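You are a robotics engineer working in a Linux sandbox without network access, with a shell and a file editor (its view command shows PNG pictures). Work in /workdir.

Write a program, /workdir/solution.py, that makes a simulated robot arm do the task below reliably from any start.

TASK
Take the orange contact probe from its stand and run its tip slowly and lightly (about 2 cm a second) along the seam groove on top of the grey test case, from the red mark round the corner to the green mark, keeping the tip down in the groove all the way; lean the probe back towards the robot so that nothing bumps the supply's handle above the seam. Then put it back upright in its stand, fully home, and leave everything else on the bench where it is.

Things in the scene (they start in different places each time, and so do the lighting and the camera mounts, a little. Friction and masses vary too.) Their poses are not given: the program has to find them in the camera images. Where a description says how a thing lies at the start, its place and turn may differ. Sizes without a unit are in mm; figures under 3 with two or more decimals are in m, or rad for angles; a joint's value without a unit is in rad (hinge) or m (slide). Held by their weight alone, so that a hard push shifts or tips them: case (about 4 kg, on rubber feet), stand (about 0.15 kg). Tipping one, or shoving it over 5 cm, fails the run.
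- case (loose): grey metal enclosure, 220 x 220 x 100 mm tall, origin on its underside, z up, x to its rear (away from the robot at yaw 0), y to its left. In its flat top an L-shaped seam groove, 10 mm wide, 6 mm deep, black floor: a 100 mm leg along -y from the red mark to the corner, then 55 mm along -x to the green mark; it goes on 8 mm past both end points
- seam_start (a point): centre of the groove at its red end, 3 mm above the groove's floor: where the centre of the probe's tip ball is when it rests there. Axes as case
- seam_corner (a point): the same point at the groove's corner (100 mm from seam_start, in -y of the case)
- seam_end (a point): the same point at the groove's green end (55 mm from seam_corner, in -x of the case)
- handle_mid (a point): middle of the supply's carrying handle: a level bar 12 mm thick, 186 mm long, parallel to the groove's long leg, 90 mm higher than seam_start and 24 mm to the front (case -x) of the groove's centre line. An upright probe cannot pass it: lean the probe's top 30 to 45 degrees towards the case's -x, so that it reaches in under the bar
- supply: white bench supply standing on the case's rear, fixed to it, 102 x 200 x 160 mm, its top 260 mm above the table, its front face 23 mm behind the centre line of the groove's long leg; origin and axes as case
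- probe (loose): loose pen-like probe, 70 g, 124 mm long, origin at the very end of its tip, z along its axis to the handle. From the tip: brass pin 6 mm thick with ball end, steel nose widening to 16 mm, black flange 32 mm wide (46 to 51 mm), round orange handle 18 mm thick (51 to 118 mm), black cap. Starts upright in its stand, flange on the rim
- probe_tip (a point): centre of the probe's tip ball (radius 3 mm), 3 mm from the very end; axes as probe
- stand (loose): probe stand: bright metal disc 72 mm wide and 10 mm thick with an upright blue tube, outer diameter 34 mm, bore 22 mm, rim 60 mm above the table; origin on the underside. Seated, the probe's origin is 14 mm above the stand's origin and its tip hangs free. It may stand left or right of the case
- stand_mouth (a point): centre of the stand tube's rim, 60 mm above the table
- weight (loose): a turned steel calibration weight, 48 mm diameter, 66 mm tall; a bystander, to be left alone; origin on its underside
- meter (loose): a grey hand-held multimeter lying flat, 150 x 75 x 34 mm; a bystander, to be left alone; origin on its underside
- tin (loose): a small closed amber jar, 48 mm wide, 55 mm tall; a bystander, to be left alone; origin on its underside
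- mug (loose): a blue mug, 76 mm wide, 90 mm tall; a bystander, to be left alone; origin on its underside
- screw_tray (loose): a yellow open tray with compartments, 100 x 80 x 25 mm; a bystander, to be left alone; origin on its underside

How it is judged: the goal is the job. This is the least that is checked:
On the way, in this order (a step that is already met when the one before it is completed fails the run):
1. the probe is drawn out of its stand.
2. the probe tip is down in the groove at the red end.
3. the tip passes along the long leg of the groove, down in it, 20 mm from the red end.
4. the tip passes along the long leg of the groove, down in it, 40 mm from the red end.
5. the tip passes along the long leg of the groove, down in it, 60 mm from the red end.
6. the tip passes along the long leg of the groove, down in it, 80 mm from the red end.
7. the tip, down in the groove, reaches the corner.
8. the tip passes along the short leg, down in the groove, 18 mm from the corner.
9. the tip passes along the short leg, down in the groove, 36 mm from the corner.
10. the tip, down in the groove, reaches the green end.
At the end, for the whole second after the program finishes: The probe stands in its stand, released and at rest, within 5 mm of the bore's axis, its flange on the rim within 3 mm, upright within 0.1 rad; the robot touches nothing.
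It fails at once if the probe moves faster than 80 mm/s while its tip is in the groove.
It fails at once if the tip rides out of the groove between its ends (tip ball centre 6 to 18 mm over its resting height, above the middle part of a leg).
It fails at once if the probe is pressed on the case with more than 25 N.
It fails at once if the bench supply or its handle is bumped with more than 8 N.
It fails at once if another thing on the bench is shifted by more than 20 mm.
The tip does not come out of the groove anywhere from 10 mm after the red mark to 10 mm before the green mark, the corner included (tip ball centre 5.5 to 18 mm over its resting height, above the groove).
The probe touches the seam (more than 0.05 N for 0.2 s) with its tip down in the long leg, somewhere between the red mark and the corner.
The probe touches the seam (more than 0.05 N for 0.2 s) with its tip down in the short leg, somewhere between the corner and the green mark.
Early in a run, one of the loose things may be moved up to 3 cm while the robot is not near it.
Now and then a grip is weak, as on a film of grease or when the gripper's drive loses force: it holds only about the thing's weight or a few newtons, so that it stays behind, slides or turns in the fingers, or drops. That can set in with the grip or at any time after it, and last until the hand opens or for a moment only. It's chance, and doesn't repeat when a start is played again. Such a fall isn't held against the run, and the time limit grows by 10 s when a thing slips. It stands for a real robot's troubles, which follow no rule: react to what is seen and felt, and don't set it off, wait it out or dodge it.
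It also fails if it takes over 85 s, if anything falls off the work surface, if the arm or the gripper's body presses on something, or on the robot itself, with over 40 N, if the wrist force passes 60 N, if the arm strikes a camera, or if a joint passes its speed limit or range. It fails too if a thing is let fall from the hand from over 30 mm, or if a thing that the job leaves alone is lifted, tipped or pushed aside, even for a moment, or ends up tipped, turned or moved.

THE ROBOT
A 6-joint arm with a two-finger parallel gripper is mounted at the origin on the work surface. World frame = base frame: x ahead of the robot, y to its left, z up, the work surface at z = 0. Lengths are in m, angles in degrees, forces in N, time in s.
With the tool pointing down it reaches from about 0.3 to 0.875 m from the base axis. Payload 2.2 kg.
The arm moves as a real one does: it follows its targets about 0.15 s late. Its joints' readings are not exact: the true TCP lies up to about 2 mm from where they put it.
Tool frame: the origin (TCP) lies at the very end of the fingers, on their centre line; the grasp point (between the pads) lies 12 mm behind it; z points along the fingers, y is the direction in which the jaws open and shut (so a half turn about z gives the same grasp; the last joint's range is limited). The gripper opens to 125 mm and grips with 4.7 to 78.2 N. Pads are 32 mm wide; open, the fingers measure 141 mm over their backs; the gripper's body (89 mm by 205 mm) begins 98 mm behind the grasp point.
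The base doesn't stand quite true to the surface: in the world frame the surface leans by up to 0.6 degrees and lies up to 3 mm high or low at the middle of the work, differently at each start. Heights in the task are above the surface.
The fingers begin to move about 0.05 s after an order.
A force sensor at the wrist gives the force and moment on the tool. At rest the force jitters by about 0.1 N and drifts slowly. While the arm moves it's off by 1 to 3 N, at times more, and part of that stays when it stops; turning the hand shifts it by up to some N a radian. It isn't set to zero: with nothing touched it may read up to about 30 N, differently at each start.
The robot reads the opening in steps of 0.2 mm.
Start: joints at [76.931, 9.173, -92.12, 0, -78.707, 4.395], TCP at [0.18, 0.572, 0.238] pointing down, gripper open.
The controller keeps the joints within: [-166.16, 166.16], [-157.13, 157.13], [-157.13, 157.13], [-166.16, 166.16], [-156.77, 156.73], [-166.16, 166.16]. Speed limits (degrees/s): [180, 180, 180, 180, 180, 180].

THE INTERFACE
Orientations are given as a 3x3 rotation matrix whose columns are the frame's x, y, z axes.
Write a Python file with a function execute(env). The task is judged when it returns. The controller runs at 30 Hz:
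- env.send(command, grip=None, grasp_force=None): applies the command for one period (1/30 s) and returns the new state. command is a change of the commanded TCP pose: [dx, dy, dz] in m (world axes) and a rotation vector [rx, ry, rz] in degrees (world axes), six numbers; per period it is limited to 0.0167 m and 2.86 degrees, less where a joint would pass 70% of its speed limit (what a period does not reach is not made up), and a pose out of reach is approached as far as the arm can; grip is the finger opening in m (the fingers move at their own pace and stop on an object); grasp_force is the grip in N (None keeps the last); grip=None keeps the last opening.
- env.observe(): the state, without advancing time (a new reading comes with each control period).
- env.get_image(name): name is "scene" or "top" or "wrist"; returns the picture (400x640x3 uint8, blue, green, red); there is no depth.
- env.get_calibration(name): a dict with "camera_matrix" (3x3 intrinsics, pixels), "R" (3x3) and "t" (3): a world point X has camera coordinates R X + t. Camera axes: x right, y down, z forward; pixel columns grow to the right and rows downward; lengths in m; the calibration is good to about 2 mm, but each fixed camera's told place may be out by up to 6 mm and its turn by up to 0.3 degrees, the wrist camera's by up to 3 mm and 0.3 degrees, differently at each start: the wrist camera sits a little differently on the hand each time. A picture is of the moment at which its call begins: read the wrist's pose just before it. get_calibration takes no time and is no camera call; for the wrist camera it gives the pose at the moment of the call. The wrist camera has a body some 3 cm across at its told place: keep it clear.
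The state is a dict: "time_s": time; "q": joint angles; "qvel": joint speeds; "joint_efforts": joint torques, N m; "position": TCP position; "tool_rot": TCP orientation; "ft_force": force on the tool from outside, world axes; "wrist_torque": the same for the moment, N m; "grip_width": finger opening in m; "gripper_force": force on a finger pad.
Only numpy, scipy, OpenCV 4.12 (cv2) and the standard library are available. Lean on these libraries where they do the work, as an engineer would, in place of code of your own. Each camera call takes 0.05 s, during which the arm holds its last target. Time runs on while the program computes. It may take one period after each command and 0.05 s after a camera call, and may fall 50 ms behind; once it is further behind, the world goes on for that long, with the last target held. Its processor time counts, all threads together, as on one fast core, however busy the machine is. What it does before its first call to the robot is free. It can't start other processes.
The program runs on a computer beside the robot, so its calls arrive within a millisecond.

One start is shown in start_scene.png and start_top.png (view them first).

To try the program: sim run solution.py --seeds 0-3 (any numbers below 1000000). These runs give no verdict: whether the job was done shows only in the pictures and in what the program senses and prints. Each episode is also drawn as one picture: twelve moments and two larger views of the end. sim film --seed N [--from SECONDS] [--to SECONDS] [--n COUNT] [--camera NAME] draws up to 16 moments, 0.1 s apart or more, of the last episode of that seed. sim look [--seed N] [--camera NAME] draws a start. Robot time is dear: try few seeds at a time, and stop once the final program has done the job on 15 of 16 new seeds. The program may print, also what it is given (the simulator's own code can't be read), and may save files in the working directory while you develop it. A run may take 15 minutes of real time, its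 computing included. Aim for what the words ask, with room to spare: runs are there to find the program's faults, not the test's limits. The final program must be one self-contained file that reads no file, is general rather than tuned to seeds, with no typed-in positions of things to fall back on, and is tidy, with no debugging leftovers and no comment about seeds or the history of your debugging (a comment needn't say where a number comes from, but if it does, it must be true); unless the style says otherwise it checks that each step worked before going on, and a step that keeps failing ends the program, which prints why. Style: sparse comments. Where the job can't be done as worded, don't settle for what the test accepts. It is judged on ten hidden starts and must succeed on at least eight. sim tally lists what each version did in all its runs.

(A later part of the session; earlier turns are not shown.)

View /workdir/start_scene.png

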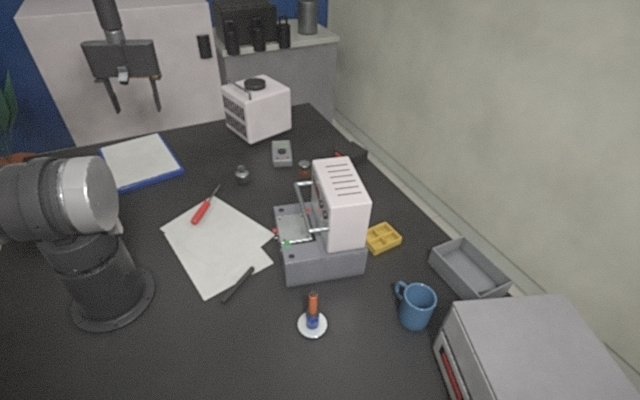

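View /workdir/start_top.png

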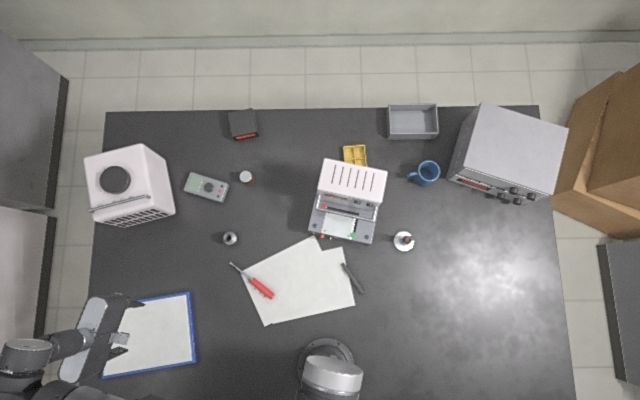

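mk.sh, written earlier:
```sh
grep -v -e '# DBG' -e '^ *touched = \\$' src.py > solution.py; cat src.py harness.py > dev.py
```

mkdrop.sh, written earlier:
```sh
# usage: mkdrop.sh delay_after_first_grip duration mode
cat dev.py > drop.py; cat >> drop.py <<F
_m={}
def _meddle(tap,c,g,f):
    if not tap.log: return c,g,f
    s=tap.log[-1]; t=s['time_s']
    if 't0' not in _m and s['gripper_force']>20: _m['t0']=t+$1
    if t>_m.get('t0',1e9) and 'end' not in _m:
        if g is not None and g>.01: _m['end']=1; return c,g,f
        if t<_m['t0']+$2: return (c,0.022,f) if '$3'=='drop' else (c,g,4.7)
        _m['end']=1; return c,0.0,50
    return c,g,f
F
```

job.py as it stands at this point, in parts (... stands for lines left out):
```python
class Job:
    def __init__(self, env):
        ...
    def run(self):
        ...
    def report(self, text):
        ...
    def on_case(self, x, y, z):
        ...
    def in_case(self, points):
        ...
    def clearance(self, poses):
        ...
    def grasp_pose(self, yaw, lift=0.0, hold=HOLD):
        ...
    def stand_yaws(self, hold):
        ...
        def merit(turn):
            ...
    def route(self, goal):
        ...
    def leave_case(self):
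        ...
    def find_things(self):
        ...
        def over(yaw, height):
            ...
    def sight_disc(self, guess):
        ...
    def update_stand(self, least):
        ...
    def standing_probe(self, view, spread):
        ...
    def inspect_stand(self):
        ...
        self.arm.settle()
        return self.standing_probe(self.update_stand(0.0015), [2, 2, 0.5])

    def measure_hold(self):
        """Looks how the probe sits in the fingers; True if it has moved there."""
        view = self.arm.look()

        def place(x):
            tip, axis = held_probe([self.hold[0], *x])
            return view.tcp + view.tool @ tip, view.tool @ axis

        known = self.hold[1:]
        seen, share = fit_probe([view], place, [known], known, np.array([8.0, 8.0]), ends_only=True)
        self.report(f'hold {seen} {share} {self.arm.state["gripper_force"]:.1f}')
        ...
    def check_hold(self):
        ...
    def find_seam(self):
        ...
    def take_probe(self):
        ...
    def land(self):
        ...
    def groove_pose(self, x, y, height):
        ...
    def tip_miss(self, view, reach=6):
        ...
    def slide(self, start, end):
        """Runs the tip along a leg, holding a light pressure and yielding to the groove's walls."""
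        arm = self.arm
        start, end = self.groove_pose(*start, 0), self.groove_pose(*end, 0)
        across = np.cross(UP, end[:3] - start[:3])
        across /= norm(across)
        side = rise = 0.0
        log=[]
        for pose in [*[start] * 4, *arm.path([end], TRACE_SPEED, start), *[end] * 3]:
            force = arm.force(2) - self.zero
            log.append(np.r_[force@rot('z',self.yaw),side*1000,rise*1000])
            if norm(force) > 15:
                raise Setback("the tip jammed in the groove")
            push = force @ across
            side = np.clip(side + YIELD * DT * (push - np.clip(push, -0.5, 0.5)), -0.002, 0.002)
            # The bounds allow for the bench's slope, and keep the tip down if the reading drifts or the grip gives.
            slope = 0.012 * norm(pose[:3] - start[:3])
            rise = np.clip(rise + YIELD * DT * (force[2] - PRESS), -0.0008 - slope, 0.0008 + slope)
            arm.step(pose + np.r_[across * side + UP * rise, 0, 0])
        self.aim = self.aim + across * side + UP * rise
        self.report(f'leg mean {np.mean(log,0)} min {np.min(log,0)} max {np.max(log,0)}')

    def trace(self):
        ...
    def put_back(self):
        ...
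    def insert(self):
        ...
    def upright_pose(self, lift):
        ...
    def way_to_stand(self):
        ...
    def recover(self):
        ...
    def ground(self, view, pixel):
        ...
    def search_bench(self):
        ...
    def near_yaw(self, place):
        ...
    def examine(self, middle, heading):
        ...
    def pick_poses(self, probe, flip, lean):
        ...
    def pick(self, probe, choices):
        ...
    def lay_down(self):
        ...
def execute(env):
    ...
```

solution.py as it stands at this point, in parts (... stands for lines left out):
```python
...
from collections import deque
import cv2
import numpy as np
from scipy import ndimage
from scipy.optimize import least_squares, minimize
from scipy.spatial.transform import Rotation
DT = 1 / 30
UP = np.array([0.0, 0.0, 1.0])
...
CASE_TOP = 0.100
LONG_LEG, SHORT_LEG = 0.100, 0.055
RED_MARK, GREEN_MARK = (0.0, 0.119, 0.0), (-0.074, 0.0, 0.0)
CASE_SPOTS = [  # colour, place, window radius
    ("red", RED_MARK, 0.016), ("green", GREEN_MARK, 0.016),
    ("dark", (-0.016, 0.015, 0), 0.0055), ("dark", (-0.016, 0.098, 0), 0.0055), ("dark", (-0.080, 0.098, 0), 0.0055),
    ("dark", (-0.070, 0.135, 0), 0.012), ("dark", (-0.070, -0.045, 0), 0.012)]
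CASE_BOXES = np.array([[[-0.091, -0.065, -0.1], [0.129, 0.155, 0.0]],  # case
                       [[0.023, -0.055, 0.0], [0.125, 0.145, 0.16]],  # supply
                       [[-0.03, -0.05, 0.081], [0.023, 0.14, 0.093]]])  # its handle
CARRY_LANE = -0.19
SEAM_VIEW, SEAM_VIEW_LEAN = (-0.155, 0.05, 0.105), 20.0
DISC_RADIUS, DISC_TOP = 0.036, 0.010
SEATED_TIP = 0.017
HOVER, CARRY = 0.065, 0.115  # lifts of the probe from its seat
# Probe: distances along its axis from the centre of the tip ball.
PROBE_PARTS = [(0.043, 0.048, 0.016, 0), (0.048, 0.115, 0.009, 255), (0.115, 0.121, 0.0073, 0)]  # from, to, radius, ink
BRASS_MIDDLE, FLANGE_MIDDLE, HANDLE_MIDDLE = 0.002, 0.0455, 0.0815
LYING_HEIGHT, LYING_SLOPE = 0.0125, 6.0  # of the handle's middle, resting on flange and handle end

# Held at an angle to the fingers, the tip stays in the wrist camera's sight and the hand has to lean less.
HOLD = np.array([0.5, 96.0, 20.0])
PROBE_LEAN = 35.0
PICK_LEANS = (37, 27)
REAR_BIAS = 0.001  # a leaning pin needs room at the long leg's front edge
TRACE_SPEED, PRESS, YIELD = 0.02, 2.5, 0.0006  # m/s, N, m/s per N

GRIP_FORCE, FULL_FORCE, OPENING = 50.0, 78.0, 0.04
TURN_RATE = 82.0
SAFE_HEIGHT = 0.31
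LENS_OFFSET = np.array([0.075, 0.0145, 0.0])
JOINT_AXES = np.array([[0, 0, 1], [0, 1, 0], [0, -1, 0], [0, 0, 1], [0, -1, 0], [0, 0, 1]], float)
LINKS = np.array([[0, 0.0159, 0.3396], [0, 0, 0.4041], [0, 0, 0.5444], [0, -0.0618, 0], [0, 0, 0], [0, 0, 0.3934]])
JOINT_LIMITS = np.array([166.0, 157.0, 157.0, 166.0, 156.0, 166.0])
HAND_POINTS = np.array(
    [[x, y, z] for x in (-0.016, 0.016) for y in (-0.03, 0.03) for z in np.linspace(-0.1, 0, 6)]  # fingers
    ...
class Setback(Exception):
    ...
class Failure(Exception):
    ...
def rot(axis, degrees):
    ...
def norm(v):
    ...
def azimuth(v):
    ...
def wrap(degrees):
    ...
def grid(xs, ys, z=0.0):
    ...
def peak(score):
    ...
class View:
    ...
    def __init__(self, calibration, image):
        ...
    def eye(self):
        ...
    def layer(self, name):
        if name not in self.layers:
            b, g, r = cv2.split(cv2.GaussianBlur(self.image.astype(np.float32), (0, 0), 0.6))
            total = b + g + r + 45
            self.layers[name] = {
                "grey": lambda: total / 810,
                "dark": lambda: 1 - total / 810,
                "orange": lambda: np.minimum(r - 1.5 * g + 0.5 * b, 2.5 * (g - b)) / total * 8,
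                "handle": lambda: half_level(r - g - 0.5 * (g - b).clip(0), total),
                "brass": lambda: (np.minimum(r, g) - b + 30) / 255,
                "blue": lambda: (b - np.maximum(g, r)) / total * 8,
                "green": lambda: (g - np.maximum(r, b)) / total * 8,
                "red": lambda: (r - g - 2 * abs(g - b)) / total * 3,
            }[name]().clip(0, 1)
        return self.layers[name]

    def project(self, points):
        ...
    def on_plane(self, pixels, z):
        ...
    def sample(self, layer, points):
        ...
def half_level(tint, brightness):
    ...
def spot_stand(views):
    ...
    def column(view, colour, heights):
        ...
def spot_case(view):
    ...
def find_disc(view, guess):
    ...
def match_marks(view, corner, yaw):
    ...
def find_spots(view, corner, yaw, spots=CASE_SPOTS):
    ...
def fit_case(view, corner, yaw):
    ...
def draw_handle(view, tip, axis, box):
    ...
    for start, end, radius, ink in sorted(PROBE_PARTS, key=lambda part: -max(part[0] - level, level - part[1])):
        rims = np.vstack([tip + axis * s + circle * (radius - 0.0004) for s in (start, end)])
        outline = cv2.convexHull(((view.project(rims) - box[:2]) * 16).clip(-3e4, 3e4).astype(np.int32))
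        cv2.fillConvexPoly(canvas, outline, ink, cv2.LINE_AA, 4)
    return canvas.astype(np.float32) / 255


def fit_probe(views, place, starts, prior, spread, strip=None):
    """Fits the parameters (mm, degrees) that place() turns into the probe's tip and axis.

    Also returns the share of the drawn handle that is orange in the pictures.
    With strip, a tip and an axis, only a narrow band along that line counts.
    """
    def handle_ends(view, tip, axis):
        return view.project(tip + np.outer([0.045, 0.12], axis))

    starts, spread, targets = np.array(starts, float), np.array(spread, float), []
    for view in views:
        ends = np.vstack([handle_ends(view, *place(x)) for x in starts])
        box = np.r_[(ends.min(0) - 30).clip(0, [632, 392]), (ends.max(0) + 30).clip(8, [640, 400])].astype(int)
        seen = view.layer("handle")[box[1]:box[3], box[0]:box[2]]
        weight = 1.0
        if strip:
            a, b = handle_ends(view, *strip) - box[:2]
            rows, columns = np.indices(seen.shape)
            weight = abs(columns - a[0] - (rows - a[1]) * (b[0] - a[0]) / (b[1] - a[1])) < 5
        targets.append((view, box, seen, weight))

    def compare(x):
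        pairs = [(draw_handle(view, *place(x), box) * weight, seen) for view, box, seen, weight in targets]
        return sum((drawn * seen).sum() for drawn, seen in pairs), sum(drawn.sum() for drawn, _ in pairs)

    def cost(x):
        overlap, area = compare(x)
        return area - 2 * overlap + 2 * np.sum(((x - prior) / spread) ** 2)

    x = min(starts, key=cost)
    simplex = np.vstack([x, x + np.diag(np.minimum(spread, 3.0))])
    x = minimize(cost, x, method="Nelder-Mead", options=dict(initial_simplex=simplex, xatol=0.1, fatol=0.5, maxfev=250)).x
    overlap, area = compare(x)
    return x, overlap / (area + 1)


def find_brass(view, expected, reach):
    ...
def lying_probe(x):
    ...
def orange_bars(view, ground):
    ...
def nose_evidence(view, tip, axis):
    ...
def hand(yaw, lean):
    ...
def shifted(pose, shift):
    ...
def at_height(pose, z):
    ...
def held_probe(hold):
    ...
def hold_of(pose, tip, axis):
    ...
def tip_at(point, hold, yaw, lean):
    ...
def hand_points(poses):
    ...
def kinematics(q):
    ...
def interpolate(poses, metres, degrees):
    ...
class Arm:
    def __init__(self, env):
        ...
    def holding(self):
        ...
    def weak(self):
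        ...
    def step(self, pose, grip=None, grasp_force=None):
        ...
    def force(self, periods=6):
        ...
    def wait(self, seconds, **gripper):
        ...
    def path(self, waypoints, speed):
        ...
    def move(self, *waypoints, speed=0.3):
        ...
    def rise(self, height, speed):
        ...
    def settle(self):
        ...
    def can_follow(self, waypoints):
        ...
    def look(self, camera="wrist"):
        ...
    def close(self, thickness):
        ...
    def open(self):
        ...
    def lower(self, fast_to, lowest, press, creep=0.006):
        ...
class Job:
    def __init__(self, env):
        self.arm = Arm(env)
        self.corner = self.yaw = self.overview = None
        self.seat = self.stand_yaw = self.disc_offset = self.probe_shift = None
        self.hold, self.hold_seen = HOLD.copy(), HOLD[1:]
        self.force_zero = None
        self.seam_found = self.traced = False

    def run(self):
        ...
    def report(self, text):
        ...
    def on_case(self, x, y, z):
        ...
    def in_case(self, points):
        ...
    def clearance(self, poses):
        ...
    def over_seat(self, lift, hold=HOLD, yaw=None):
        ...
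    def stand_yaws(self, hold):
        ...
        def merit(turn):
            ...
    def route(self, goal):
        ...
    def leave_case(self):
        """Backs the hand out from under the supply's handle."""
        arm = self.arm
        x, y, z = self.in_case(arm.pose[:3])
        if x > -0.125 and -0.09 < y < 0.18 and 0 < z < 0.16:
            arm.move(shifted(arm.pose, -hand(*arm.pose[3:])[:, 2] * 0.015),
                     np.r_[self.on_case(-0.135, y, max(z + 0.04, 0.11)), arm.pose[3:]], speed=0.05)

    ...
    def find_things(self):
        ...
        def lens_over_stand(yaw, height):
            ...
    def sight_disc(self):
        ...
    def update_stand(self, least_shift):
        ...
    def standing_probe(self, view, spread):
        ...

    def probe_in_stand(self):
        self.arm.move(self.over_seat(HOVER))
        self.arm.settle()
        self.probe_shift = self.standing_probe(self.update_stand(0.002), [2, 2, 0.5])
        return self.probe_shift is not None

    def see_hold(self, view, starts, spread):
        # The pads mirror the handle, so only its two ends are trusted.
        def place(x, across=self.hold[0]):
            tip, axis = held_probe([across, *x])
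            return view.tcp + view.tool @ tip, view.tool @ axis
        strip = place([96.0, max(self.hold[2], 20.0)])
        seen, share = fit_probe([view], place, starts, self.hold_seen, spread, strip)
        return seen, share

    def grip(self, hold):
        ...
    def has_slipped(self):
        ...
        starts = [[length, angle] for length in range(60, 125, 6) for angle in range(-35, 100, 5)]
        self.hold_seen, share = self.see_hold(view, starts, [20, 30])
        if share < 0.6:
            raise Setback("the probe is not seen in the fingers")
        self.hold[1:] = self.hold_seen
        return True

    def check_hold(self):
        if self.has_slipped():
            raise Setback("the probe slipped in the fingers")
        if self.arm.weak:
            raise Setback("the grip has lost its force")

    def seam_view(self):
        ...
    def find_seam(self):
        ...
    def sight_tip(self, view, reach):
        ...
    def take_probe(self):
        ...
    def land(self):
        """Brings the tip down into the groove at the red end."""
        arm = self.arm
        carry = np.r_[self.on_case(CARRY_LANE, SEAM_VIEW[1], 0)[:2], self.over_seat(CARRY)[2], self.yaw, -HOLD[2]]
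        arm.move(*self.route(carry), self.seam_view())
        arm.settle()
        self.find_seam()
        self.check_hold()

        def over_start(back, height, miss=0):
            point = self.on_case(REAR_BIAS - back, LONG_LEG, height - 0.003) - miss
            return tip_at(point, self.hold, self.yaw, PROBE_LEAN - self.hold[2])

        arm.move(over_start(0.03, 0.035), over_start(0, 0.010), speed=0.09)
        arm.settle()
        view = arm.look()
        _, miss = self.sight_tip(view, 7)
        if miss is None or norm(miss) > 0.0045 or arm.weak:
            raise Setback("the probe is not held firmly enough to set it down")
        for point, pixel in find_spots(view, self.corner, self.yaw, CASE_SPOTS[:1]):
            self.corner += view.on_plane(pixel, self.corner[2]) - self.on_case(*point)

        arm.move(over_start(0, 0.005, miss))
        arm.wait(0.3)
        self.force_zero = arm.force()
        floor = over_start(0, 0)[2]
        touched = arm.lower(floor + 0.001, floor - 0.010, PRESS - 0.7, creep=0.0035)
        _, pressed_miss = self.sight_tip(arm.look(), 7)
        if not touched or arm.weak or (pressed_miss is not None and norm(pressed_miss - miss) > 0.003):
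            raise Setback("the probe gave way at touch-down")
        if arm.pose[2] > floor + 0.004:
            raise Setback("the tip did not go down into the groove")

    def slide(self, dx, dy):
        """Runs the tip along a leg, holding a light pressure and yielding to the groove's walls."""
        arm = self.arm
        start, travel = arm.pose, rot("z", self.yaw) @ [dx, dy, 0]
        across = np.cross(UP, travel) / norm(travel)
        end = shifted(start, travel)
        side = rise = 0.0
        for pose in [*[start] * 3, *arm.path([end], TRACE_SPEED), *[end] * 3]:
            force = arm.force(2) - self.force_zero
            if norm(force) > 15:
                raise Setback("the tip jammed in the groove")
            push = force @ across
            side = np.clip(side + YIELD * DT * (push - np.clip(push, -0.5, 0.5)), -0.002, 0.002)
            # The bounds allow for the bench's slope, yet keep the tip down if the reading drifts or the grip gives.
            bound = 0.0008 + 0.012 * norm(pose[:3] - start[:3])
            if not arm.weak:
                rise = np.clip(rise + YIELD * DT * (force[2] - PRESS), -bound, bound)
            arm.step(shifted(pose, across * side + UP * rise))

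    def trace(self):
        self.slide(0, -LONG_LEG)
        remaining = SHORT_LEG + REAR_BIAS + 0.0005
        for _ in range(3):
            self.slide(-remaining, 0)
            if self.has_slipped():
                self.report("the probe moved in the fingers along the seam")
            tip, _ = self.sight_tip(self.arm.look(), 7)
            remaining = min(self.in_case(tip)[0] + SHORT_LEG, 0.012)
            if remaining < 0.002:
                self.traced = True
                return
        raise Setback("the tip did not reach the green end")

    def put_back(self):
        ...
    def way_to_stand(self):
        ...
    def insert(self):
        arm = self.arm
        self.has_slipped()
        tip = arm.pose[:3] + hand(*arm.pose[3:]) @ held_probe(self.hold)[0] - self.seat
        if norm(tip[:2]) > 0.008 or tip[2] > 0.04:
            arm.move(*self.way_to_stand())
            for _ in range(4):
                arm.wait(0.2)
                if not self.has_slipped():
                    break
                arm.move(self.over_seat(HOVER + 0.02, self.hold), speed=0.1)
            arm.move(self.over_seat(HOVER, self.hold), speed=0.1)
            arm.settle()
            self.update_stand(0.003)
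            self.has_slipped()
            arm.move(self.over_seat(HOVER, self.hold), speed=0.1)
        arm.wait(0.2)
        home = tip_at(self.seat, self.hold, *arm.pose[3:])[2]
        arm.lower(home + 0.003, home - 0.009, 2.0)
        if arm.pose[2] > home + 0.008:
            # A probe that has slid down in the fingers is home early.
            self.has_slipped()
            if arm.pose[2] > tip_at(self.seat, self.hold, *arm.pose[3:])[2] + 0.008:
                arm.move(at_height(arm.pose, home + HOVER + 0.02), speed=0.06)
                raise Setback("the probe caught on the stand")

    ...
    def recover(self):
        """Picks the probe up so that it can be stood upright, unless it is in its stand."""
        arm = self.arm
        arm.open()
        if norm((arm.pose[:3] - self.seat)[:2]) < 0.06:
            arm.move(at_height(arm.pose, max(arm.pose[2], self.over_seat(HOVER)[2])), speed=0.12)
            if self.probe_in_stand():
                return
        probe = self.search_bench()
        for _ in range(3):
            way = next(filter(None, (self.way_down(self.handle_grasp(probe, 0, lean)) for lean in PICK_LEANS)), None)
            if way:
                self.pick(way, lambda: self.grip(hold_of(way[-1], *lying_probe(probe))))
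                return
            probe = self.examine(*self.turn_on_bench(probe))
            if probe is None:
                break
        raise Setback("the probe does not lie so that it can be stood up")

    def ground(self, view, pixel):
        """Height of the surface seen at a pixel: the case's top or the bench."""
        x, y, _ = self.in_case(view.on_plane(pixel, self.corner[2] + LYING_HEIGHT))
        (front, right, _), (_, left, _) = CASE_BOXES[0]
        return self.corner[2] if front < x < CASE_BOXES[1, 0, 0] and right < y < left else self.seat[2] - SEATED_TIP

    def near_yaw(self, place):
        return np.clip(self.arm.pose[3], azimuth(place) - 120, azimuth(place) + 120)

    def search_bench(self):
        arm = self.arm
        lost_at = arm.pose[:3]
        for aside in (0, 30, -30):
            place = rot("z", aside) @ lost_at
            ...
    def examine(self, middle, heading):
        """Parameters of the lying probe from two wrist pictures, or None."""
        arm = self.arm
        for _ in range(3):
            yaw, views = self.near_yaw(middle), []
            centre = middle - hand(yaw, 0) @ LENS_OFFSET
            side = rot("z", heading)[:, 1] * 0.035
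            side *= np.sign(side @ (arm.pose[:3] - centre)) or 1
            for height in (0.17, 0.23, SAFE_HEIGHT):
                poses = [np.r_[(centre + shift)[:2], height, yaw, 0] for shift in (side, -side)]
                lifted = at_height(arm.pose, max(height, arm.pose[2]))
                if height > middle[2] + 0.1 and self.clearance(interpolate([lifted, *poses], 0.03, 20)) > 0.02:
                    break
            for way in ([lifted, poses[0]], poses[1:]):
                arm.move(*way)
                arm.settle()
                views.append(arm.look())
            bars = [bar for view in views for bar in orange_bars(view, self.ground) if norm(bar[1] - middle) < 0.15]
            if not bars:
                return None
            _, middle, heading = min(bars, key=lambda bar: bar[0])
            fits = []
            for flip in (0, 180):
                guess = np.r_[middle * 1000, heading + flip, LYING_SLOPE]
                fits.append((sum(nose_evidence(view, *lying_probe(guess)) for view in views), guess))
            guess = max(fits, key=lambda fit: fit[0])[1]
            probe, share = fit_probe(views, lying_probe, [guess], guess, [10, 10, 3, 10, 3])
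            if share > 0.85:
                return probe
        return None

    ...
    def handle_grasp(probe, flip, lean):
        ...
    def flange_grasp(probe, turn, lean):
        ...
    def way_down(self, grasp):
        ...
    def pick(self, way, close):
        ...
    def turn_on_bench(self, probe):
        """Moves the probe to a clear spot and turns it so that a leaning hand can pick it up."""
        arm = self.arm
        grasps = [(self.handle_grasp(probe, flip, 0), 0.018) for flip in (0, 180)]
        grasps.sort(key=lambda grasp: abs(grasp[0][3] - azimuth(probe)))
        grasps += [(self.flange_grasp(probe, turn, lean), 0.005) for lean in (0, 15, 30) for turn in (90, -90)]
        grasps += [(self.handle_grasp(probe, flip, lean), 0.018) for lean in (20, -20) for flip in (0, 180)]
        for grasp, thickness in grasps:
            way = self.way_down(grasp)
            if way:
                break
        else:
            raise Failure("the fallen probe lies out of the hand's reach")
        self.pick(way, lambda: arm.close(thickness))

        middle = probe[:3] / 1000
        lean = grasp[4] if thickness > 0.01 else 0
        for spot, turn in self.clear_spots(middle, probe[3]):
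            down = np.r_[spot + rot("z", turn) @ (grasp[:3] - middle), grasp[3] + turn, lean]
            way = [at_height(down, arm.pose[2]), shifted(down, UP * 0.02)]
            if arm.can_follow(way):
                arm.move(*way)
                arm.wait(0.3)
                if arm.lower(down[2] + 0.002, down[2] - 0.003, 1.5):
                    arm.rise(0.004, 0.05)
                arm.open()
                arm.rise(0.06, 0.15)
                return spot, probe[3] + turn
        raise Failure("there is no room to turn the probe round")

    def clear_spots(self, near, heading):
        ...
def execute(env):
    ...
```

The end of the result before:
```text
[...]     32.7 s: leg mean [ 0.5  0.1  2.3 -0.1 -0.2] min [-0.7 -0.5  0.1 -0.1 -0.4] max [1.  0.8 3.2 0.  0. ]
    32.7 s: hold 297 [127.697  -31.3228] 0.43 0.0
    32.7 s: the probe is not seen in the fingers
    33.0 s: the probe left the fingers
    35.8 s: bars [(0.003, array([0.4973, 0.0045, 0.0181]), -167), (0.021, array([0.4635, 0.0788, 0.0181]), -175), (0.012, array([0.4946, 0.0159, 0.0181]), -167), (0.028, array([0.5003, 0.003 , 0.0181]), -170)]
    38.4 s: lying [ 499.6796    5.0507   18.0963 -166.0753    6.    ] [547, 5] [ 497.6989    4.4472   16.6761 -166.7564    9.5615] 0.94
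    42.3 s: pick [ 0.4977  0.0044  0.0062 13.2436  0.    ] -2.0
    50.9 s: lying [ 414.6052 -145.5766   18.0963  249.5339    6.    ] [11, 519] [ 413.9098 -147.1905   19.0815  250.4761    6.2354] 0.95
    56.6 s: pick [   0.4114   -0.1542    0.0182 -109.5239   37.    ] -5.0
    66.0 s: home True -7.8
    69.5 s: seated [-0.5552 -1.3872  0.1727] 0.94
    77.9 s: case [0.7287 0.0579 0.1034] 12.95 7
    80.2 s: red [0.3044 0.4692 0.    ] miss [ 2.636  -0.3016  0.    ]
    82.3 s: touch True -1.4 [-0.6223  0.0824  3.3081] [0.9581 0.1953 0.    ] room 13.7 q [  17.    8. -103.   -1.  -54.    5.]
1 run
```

```bash
cd /workdir; python3 - <<'E'
s=open('src.py').read()
def R(a,b,n=1):
    global s
    assert s.count(a)>=1,a
    s=s.replace(a,b)
R('''            if not arm.weak:
                rise = np.clip''','''            rise = np.clip''')
R('''            self.slide(-remaining, 0)
''','''            self.slide(-remaining, 0)
            self.traced = True
''')
R('''                self.traced = True
                return
        raise Setback''','''                return
        self.traced = False
        raise Setback''')
R('''arm.pose[3:]], speed=0.05)''','''arm.pose[3:]], speed=0.055 if arm.holding else 0.15)''')
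R('''    def near_yaw(self, place):
        return np.clip(self.arm.pose[3], azimuth(place) - 120, azimuth(place) + 120)
''','''    def near_yaw(self, place):
        return np.clip(self.arm.pose[3], azimuth(place) - 110, azimuth(place) + 110)
''')
R('''                arm.rise(0.06, 0.15)
                return spot, probe[3] + turn
''','''                next_yaw = azimuth(spot) + wrap(probe[3] + turn - azimuth(spot))
                arm.move(shifted(arm.pose, UP * 0.04), np.r_[spot[:2], 0.17, next_yaw, 0])
                return spot, next_yaw
''')
open('src.py','w').write(s)
E
sh mk.sh; F="grep -v -e hold.1.\[ -e stand.shift -e lens -e drawn"; sh mkdrop.sh 4.0 0.5 drop; cat >> drop.py <<'E'
_hg=Job.handle_grasp; _tb=Job.turn_on_bench; _wd=Job.way_down; _fg=Job.flange_grasp
def _way(self,g): return _wd(self,g) if _m.get('turned') or (g[2]>.018+self.seat[2]-.017 and 10<g[4]<20) else None
def _turn(self,p):
    r=_tb(self,p); _m['turned']=1; return r
Job.way_down=_way; Job.turn_on_bench=_turn
def _stop(self):
    if _m.get('turned'): raise Failure('test over')
    _tp(self)
_tp=Job.take_probe; Job.take_probe=_stop
E
sim run drop.py --seeds 13 | $F; sh mkdrop.sh 12.5 30 weak; sim run drop.py --seeds 9| $F
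```

```text
seed 13: ran (53.11 s, 0.16 s of it while the program computed)
  peaks (forces smoothed over 0.04 s; joint_speed as a share of its limit): {'wrist_N': 5.36, 'joint_speed': 0.68}
  printed:
    key 89879
    9.3 s: seated [ 0.1622 -0.2729  5.0615] 0.92
    15.3 s: the probe left the fingers
    16.7 s: bars [(0.032, array([0.6902, 0.2585, 0.0176]), 141), (0.002, array([0.5114, 0.1618, 0.0176]), 69), (0.021, array([0.5116, 0.1692, 0.0176]), 71)]
    18.1 s: case [0.6459 0.0213 0.1063] -6.93 7
    19.0 s: case [0.646  0.0213 0.1062] -6.91 7
    21.1 s: lying [510.41   161.7094  17.5615 249.8076   6.    ] [25, 491] [510.418  160.8605  18.5663 250.4406   6.4671] 0.95
    24.6 s: pick [  0.4934   0.1289   0.031  -19.5594  15.    ] -5.0
    34.1 s: lying [314.5466  41.3932  17.5615 278.1157   6.    ] [8, 99] [314.4043  40.8126  19.1664 277.7757   6.7321] 0.93
    38.3 s: pick [  0.3154   0.0335   0.0183 -82.2243  37.    ] -5.0
    48.2 s: home True -8.2
    51.7 s: seated [ 0.7088 -2.0673  0.0409] 0.90
    51.7 s: stopped: test over
1 run
seed 9: ran (39.51 s, 0.12 s of it while the program computed)
  peaks (forces smoothed over 0.04 s; joint_speed as a share of its limit): {'wrist_N': 5.69, 'joint_speed': 0.48}
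  printed:
    key 120506
    7.9 s: seated [-0.0706  0.9105  4.732 ] 0.95
    14.8 s: case [0.5924 0.0442 0.1041] 8.01 7
    17.2 s: red [-0.0502  0.4652  0.    ] miss [ 0.3022  1.0984 -0.    ]
    19.0 s: touch True -0.4 [-0.3382  0.3663  3.4987] [0.9661 0.0772 0.    ] room 11.4 q [  22.  -10. -121.   -4.  -54.   16.]
    24.7 s: leg mean [-0.2  0.6  2.2  0.   0.1] min [-2.  -0.3 -0.2 -0.7 -0.9] max [1.2 1.5 4.4 0.2 0.8]
    28.1 s: leg mean [ 0.1  0.   1.  -0.  -0.9] min [-1.2 -0.4  0.  -0.  -1.5] max [0.8 0.7 2.4 0.  0. ]
    28.2 s: short [-57.6304  -0.3209  -7.279 ]
    36.2 s: home True -0.2
    38.2 s: seated [-2.6453  0.8407  0.1056] 0.95
    38.2 s: done: the seam is traced and the probe is back in its stand
1 run
```

```bash
cd /workdir; python3 - <<'E'
s=open('src.py').read()
def R(a,b,n=1):
    global s
    assert s.count(a)>=1,a
    s=s.replace(a,b)
R("home - 0.009, 2.0)","home - 0.011, 2.0)")
R("hold_of(way[-1], *lying_probe(probe))","hold_of((way[-1] + arm.pose) / 2, *lying_probe(probe))")
R("        log = []  # DBG\n","        presses = []\n")
R("            log.append(np.r_[force@rot('z',self.yaw),side*1000,rise*1000])  # DBG\n","            presses.append(force[2])\n")
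a=s.index("        self.report(f'leg mean"); b=s.index("\n",a)
s=s[:a]+'''        self.report(f"ran {norm(travel) * 1000:.0f} mm along the groove, pressing {np.mean(presses):.1f} N, at most {max(presses):.1f} N")'''+s[b:]
R("def place(x, across=self.hold[0]):\n            tip, axis = held_probe([across, *x])","def place(x):\n            tip, axis = held_probe([self.hold[0], *x])")
R("place([96.0, max(self.hold[2], 20.0)])","place([HOLD[1], max(self.hold[2], HOLD[2])])")
open('src.py','w').write(s)
E
sh mk.sh; sim run dev.py --seeds 14-15 | grep -v drawn
```

```text
seed 14: ran (49.45 s, 0.08 s of it while the program computed)
  peaks (forces smoothed over 0.04 s; joint_speed as a share of its limit): {'wrist_N': 5.4, 'joint_speed': 0.48}
  printed:
    key 190745
    6.3 s: lens [ 1.0848 -2.3301]
    8.0 s: seated [0.2395 0.7919 1.6747] 0.96
    9.6 s: hold 1 [94.0094 18.9833] 0.98 21.2
    10.4 s: hold 1 [93.3002 18.6883] 0.98 15.7
    10.4 s: the grip has lost its force
    10.5 s: hold 1 [93.3929 18.8411] 0.98 15.7
    12.2 s: home True -1.0
    14.7 s: stand shift [-0.0566  0.0054  0.    ]
    14.7 s: seated [ 0.6088  1.0264 -0.0844] 0.97
    16.3 s: hold 1 [98.3511 19.2649] 0.98 50.0
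    17.2 s: hold 1 [98.4257 19.1763] 0.98 50.0
    18.2 s: hold 1 [97.9279 19.2143] 0.98 50.0
    23.0 s: case [ 0.6188 -0.1452  0.1043] 10.20 6
    23.8 s: case [ 0.6186 -0.1453  0.1046] 10.20 7
    23.9 s: hold 1 [97.9738 20.9954] 0.98 50.0
    26.1 s: red [0.5337 0.5823 0.    ] miss [2.0591 0.1801 0.    ]
    28.7 s: touch True -3.2 [-1.0286  0.0819  3.0841] [ 1.216   0.0231 -0.    ] room 13.1 q [  -4.   -8. -118.    4.  -55.  -16.]
    34.3 s: ran 100 mm along the groove, pressing 2.8 N, at most 5.9 N
    37.8 s: ran 56 mm along the groove, pressing 2.3 N, at most 3.0 N
    37.8 s: hold 1 [98.0448 21.6515] 0.99 50.0
    37.8 s: short [-54.5463  -0.0975  -5.8361]
    39.3 s: hold 1 [98.0098 21.0259] 0.98 50.0
    42.5 s: hold 1 [97.7715 19.8117] 0.98 50.0
    43.5 s: stand shift [-0.4337 -0.4884  0.    ]
    43.6 s: hold 1 [98.0455 19.5393] 0.98 50.0
    46.2 s: home True -0.4
    48.1 s: stand shift [-0.3425 -0.4414  0.    ]
    48.1 s: seated [-0.3688  0.3423  0.1608] 0.96
    48.1 s: done: the seam is traced and the probe is back in its stand
seed 15: ran (42.14 s, 0.07 s of it while the program computed)
  peaks (forces smoothed over 0.04 s; joint_speed as a share of its limit): {'wrist_N': 5.13, 'joint_speed': 0.48}
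  printed:
    key 73994
    6.3 s: lens [1.0291 1.0052]
    8.4 s: seated [-0.2091 -0.3115  2.2561] 0.96
    10.0 s: hold 1 [96.4073 20.3578] 0.99 49.9
    10.9 s: hold 1 [96.6076 19.9914] 0.99 49.9
    11.9 s: hold 1 [96.0349 20.4353] 0.98 49.9
    15.6 s: case [ 0.6324 -0.1086  0.103 ] -13.45 6
    16.4 s: case [ 0.6322 -0.1084  0.1029] -13.53 6
    16.5 s: hold 1 [97.5392 21.2213] 0.98 49.9
    18.7 s: red [ 0.2894  0.7412 -0.    ] miss [ 1.8914 -0.467   0.    ]
    21.5 s: touch True -3.9 [-0.5072 -0.2174  3.3182] [ 0.1686 -0.1394 -0.    ] room 13.0 q [   8.   -0. -113.   -7.  -54.   25.]
    27.2 s: ran 100 mm along the groove, pressing 2.4 N, at most 5.0 N
    30.6 s: ran 56 mm along the groove, pressing 2.3 N, at most 2.9 N
    30.6 s: hold 1 [97.5227 21.663 ] 0.98 49.9
    30.6 s: short [-54.2687   0.0428  -7.6065]
    32.2 s: hold 1 [97.6306 21.1726] 0.98 49.9
    35.3 s: hold 1 [96.5197 21.0192] 0.98 49.9
    36.2 s: stand shift [-0.8735 -0.8365  0.    ]
    36.3 s: hold 1 [96.8806 20.7475] 0.99 49.9
    38.9 s: home True -0.6
    40.8 s: stand shift [-0.7143 -0.7571  0.    ]
    40.8 s: seated [ 0.6237 -0.1665  0.0326] 0.96
    40.8 s: done: the seam is traced and the probe is back in its stand
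2 run
```

```bash
cd /workdir; grep -n -i -e DBG -e seed -e pickle solution.py; grep -n -B3 -A3 'home - 0.011' solution.py; sim run solution.py --seeds 100-107
```

```text
853-            arm.move(self.over_seat(HOVER, self.hold), speed=0.1)
854-        arm.wait(0.2)
855-        home = tip_at(self.seat, self.hold, *arm.pose[3:])[2]
856:        arm.lower(home + 0.003, home - 0.011, 2.0)
857-        if arm.pose[2] > home + 0.008:
858-            # A probe that has slid down in the fingers is home early.
859-            self.has_slipped()
seed 100: ran (42.14 s, 0.17 s of it while the program computed)
  peaks (forces smoothed over 0.04 s; joint_speed as a share of its limit): {'wrist_N': 5.82, 'joint_speed': 0.48}
  printed:
    26.9 s: ran 100 mm along the groove, pressing 2.8 N, at most 6.1 N
    30.4 s: ran 56 mm along the groove, pressing 2.5 N, at most 3.0 N
    40.8 s: done: the seam is traced and the probe is back in its stand
seed 101: ran (44.61 s, 0.07 s of it while the program computed)
  peaks (forces smoothed over 0.04 s; joint_speed as a share of its limit): {'wrist_N': 6.02, 'joint_speed': 0.48}
  printed:
    29.6 s: ran 100 mm along the groove, pressing 2.8 N, at most 4.5 N
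    33.1 s: ran 57 mm along the groove, pressing 2.1 N, at most 3.0 N
    43.3 s: done: the seam is traced and the probe is back in its stand
seed 102: ran (34.53 s, 0.45 s of it while the program computed)
  peaks (forces smoothed over 0.04 s; joint_speed as a share of its limit): {'wrist_N': 6.93, 'joint_speed': 0.47}
  printed:
    11.7 s: the probe slipped in the fingers
    17.8 s: the probe slipped in the fingers
    23.8 s: the probe slipped in the fingers
    29.9 s: the probe slipped in the fingers
    33.2 s: stopped: the seam could not be traced
seed 103: ran (41.45 s, 0.15 s of it while the program computed)
  peaks (forces smoothed over 0.04 s; joint_speed as a share of its limit): {'wrist_N': 6.03, 'joint_speed': 0.48}
  printed:
    26.1 s: ran 100 mm along the groove, pressing 2.7 N, at most 4.3 N
    29.5 s: ran 56 mm along the groove, pressing 2.2 N, at most 3.1 N
    40.1 s: done: the seam is traced and the probe is back in its stand
seed 104: ran (41.65 s, 0.08 s of it while the program computed)
  peaks (forces smoothed over 0.04 s; joint_speed as a share of its limit): {'wrist_N': 6.87, 'joint_speed': 0.49}
  printed:
    26.1 s: ran 100 mm along the groove, pressing 2.6 N, at most 5.1 N
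    29.5 s: ran 57 mm along the groove, pressing 2.5 N, at most 3.2 N
    40.3 s: done: the seam is traced and the probe is back in its stand
seed 105: ran (42.66 s, 0.06 s of it while the program computed)
  peaks (forces smoothed over 0.04 s; joint_speed as a share of its limit): {'wrist_N': 6.71, 'joint_speed': 0.45}
  printed:
    27.7 s: ran 100 mm along the groove, pressing 2.7 N, at most 6.2 N
    31.1 s: ran 56 mm along the groove, pressing 2.4 N, at most 2.8 N
    41.3 s: done: the seam is traced and the probe is back in its stand
seed 106: ran (42.91 s, 0.07 s of it while the program computed)
  peaks (forces smoothed over 0.04 s; joint_speed as a share of its limit): {'wrist_N': 6.32, 'joint_speed': 0.47}
  printed:
    28.1 s: ran 100 mm along the groove, pressing 2.5 N, at most 4.8 N
    31.5 s: ran 57 mm along the groove, pressing 2.1 N, at most 2.7 N
    41.6 s: done: the seam is traced and the probe is back in its stand
seed 107: ran (50.97 s, 0.1 s of it while the program computed)
  peaks (forces smoothed over 0.04 s; joint_speed as a share of its limit): {'wrist_N': 5.67, 'joint_speed': 0.46}
  printed:
    12.3 s: the grip has lost its force
    36.0 s: ran 100 mm along the groove, pressing 2.7 N, at most 5.9 N
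    39.4 s: ran 56 mm along the groove, pressing 2.4 N, at most 3.1 N
    49.6 s: done: the seam is traced and the probe is back in its stand
seed 100 drawn, picture: /workdir/pics/film_48_100.png
seed 101 drawn, picture: /workdir/pics/film_48_101.png
seed 102 drawn, picture: /workdir/pics/film_48_102.png
seed 103 drawn, picture: /workdir/pics/film_48_103.png
seed 104 drawn, picture: /workdir/pics/film_48_104.png
seed 105 drawn, picture: /workdir/pics/film_48_105.png
seed 106 drawn, picture: /workdir/pics/film_48_106.png
seed 107 drawn, picture: /workdir/pics/film_48_107.png
8 run
```

```bash
cd /workdir; sim run dev.py --seeds 102 > o2.txt; head -24 o2.txt; k=$(grep -o 'key [0-9]*' o2.txt | cut -d' ' -f2); echo $k; python3 - $k <<'E'
import pickle,cv2,numpy as np,sys
from solution import *
L,S=pickle.load(open(f'd/run_{sys.argv[1]}.pkl','rb')); S=[s for s in S if s[0]=='wrist'][2:9]; I=[]
for s in S:
    c=np.s_[135:305,260:345]; I.append(np.vstack([s[2][c],cv2.cvtColor((View(s[1],s[2]).layer('handle')[c]*255).astype(np.uint8),8)]))
cv2.imwrite('m.png',cv2.resize(np.hstack(I),None,fx=3,fy=3,interpolation=cv2.INTER_CUBIC))
print(S[1][2][196:280:5,298]); print(S[2][2][196:280:5,298])
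E
```

View /workdir/m.png

```text
seed 102: ran (34.93 s, 0.25 s of it while the program computed)
  peaks (forces smoothed over 0.04 s; joint_speed as a share of its limit): {'wrist_N': 6.64, 'joint_speed': 0.47}
  printed:
    key 7465
    7.5 s: lens [-1.0451 -2.3594]
    9.1 s: seated [ 0.1239 -0.0656 -2.5524] 0.94
    10.8 s: hold 1 [94.4244 19.6268] 0.87 50.0
    11.7 s: hold 1 [93.9804 19.1567] 0.81 50.0
    11.7 s: hold 297 [94.0895 19.0491] 0.82 50.0
    11.7 s: the probe slipped in the fingers
    11.7 s: hold 1 [93.618 19.362] 0.81 50.0
    11.7 s: hold 297 [93.6377 19.3022] 0.81 50.0
    13.2 s: home True 1.5
    15.0 s: stand shift [ 0.1384 -0.006   0.    ]
    15.0 s: seated [ 1.13   -0.2763  0.1719] 0.95
    16.7 s: hold 1 [94.5796 19.6032] 0.88 50.0
    17.6 s: hold 1 [94.4129 19.588 ] 0.83 50.0
    17.6 s: hold 297 [94.4065 19.6199] 0.83 50.0
    17.6 s: the probe slipped in the fingers
    17.6 s: hold 1 [94.4065 19.6199] 0.84 50.0
    17.6 s: hold 297 [94.4374 19.6418] 0.84 50.0
    19.2 s: home True 0.6
    21.1 s: stand shift [ 0.4994 -0.1484  0.    ]
    21.1 s: seated [ 2.0497 -0.401  -0.0235] 0.94
7465
[[ 46  78 137]
 [ 40  70 127]
 [ 37  68 123]
 [ 51  87 139]
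 [ 35  69 118]
 [ 34  67 109]
 [ 30  60  98]
 [ 36  66 104]
 [ 30  60  98]
 [ 30  55  91]
 [ 12  33  66]
 [ 14  32  65]
 [ 30  44  70]
 [ 12  23  33]
 [ 18  23  28]
 [ 55  55  58]
 [ 66  66  69]]
[[ 48  81 142]
 [ 67 110 171]
 [ 48  90 150]
 [ 47  89 147]
 [ 59 101 150]
 [ 49  87 132]
 [ 42  76 121]
 [ 34  61 101]
 [ 29  51  81]
 [ 13  27  54]
 [  8  24  50]
 [ 14  32  62]
 [ 27  41  67]
 [  5  15  25]
 [ 24  30  35]
 [ 61  61  64]
 [ 63  63  66]]
```

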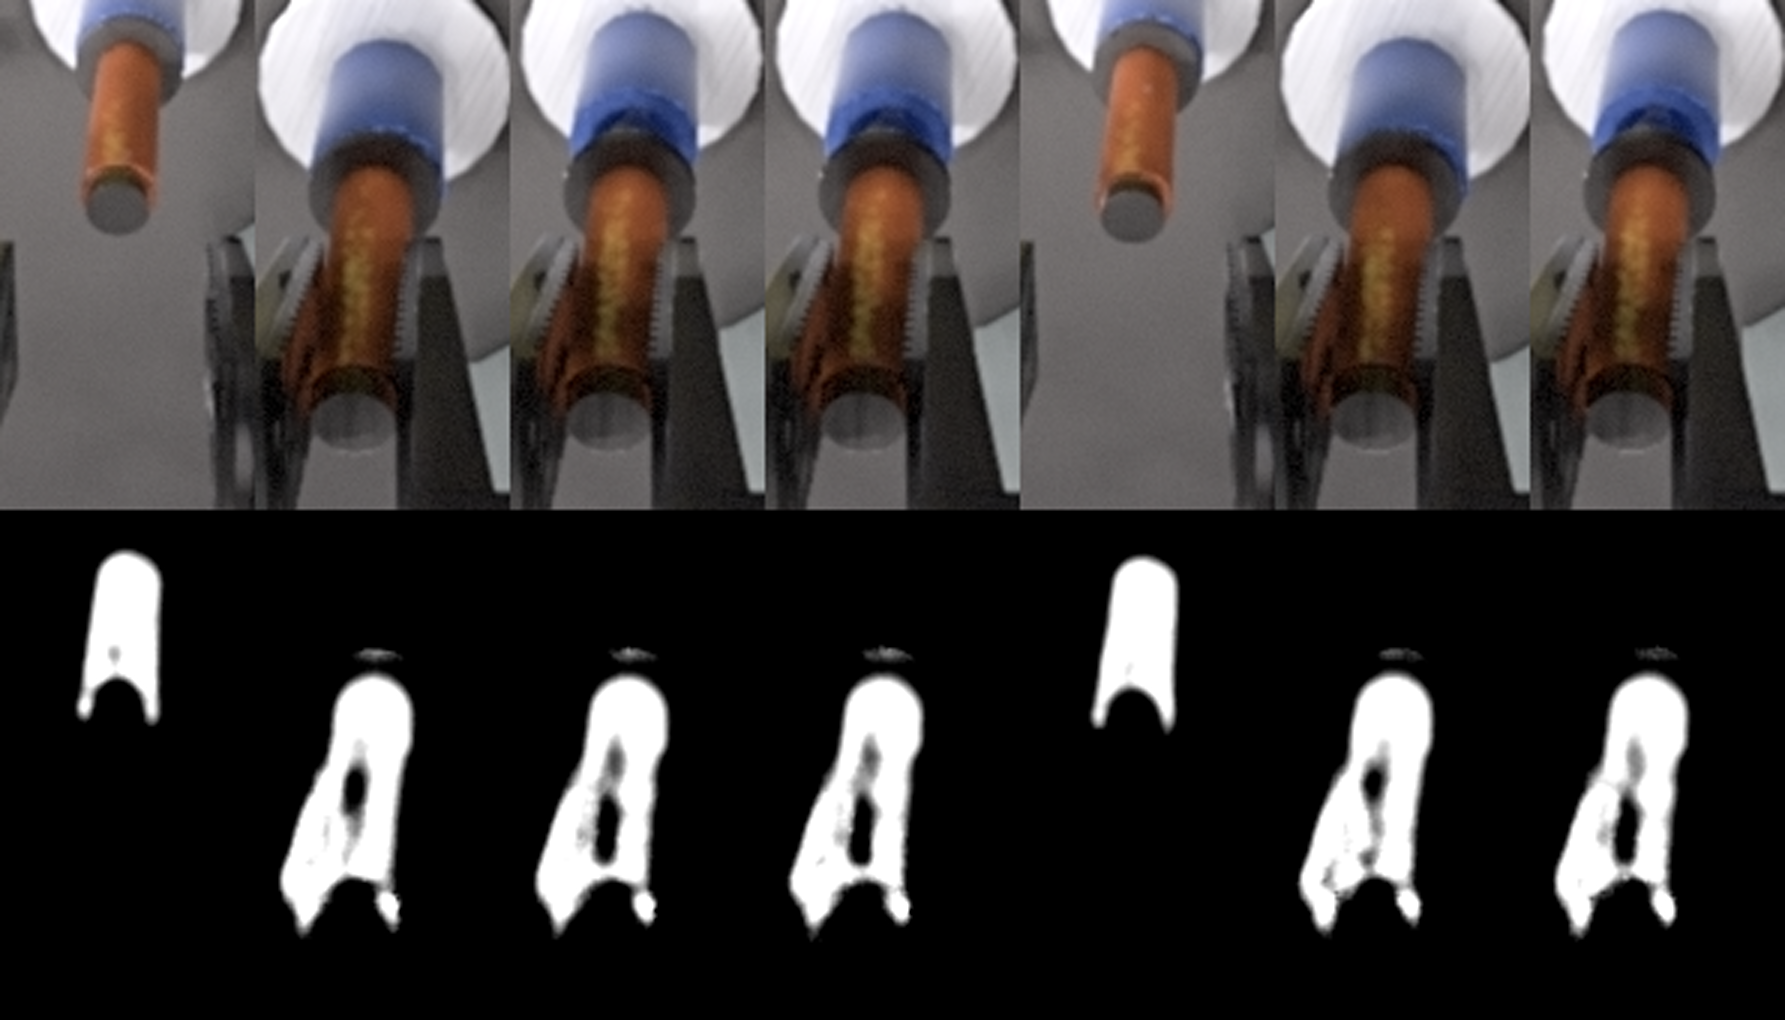

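```bash
cd /workdir; python3 - <<'E'
s=open('src.py').read()
def R(a,b,n=1):
    global s
    assert s.count(a)>=1,a
    s=s.replace(a,b)
R("r - g - 0.5 * (g - b).clip(0)","r - g - 0.25 * (g - b).clip(0)")
R('''    def handle_ends(view, tip, axis):
        return view.project(tip + np.outer([0.045, 0.12], axis))

''','')
R('''def fit_probe(''','''def handle_ends(view, tip, axis):
    return view.project(tip + np.outer(PROBE_PARTS[1][:2], axis))


def fit_probe(''')
a=s.index("    def see_hold("); b=s.index("    def check_hold")
s=s[:a]+'''    def probe_in_hand(self, view, length, angle):
        tip, axis = held_probe([self.hold[0], length, angle])
        return view.tcp + view.tool @ tip, view.tool @ axis

    def see_hold(self, view, starts, spread):
        # The pads mirror the handle, so only its two ends are trusted.
        strip = self.probe_in_hand(view, HOLD[1], max(self.hold[2], HOLD[2]))
        seen, share = fit_probe([view], lambda x: self.probe_in_hand(view, *x), starts, self.hold_seen, spread, strip)
        self.report(f'hold {len(starts)} {seen} {share:.2f} {self.arm.state["gripper_force"]:.1f}')  # DBG
        return seen, share

    def grip(self, hold):
        """Closes on the handle and notes how the probe looks in the fingers."""
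        self.arm.close(0.018)
        self.hold, self.hold_seen = hold.copy(), hold[1:]
        self.hold_seen = self.see_hold(self.arm.look(), [self.hold_seen], [4, 4])[0]

    def has_slipped(self):
        """Whether the probe has moved in the fingers; if so, the hold is brought up to date."""
        view = self.arm.look()

        def in_place(x):
            before, now = (handle_ends(view, *self.probe_in_hand(view, *y)) for y in (self.hold_seen, x))
            return (abs(now - before)[:, 1] < SLIP_PIXELS).all()

        seen, share = self.see_hold(view, [self.hold_seen], [8, 8])
        if share < 0.9 or not in_place(seen):
            starts = [[length, angle] for length in range(60, 125, 6) for angle in range(-35, 100, 5)]
            seen, share = self.see_hold(view, [seen, *starts], [20, 30])
        if share < 0.5:
            raise Setback("the probe is not seen in the fingers")
        if in_place(seen):
            return False
        self.hold[1:] = self.hold_seen = seen
        return True

'''+s[b:]
R("PROBE_LEAN = 35.0\n","SLIP_PIXELS = (3.5, 7.0)  # at the handle's flange end and at its shaded cap end\nPROBE_LEAN = 35.0\n")
R('''        arm.move(over_start(0, 0.005, miss))
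        arm.wait(0.3)
''','''        arm.move(over_start(0, 0.010, miss))
        arm.wait(0.2)
''')
R("arm.lower(floor + 0.001, floor - 0.010","arm.lower(floor + 0.002, floor - 0.010")
R("if share > 0.85:","if share > 0.8:")
open('src.py','w').write(s)
E
sh mk.sh; cat > a13.py <<'E'
import pickle,numpy as np,glob
from solution import *
np.set_printoptions(precision=1,suppress=True,linewidth=220)
for f in sorted(glob.glob('d/run_*')):
    L,S=pickle.load(open(f,'rb')); j=Job.__new__(Job); ref=None; D=[]; sh=[]
    for n,c,im,st in S:
        if n!='wrist': continue
        if not .0165<st['grip_width']<.018: ref=None; continue
        v=View(c,im); v.tcp,v.tool=st['position'],st['tool_rot']
        lean=np.degrees(np.arcsin(-v.tool[2,0]*-1))
        j.hold=HOLD.copy()
        if ref is None: j.hold_seen=HOLD[1:]
        x,share=j.see_hold(v,[j.hold_seen],[8,8])
        if ref is None: ref=j.hold_seen=x; continue
        if abs(ref[1]-20)>5 or x[1]<ref[1]-4 and 10<lean<19: continue
        D.append((handle_ends(v,*j.probe_in_hand(v,*x))-handle_ends(v,*j.probe_in_hand(v,*ref)))[:,1]); sh.append(share)
    if D: print(f,len(D),np.sort(abs(np.array(D)),0)[-3:].T.ravel(),round(float(min(sh)),2))
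E
python3 a13.py
```

```text
d/run_103455.pkl 8 [1.2 1.2 1.8 0.3 0.3 0.5] 0.98
d/run_120506.pkl 10 [3.8 4.5 4.5 3.4 3.5 3.6] 0.95
d/run_14373.pkl 9 [1.8 2.  2.1 1.2 1.4 1.5] 0.97
d/run_162508.pkl 8 [0.2 0.2 0.5 0.5 0.6 0.6] 0.97
d/run_165290.pkl 9 [0.2 0.2 0.2 2.1 2.2 2.2] 0.98
d/run_1822.pkl 9 [0.9 1.4 1.5 0.7 0.7 0.8] 0.94
d/run_190745.pkl 13 [1.1 1.8 2.1 2.1 2.9 3. ] 0.95
d/run_196244.pkl 14 [1.3 1.3 1.4 1.3 1.4 1.4] 0.97
d/run_201103.pkl 16 [0.7 0.9 8.4 1.5 1.7 2. ] 0.77
d/run_276599.pkl 8 [1.  1.  1.8 0.4 0.5 1.2] 0.96
d/run_331299.pkl 12 [2.2 2.3 2.4 1.5 1.6 1.7] 0.98
d/run_33545.pkl 12 [ 2.9  3.  10.   3.4  8.2  8.4] 0.74
d/run_34039.pkl 12 [0.5 0.7 0.7 0.6 0.6 1.1] 0.98
d/run_65571.pkl 8 [2.1 2.4 2.4 0.9 1.  1.2] 0.97
d/run_73994.pkl 11 [1.7 2.  2.1 1.6 1.6 1.8] 0.98
d/run_7465.pkl 8 [0.3 0.5 0.5 0.3 0.6 0.8] 0.84
d/run_89879.pkl 2 [0.  0.1 0.3 0.7] 0.97
```

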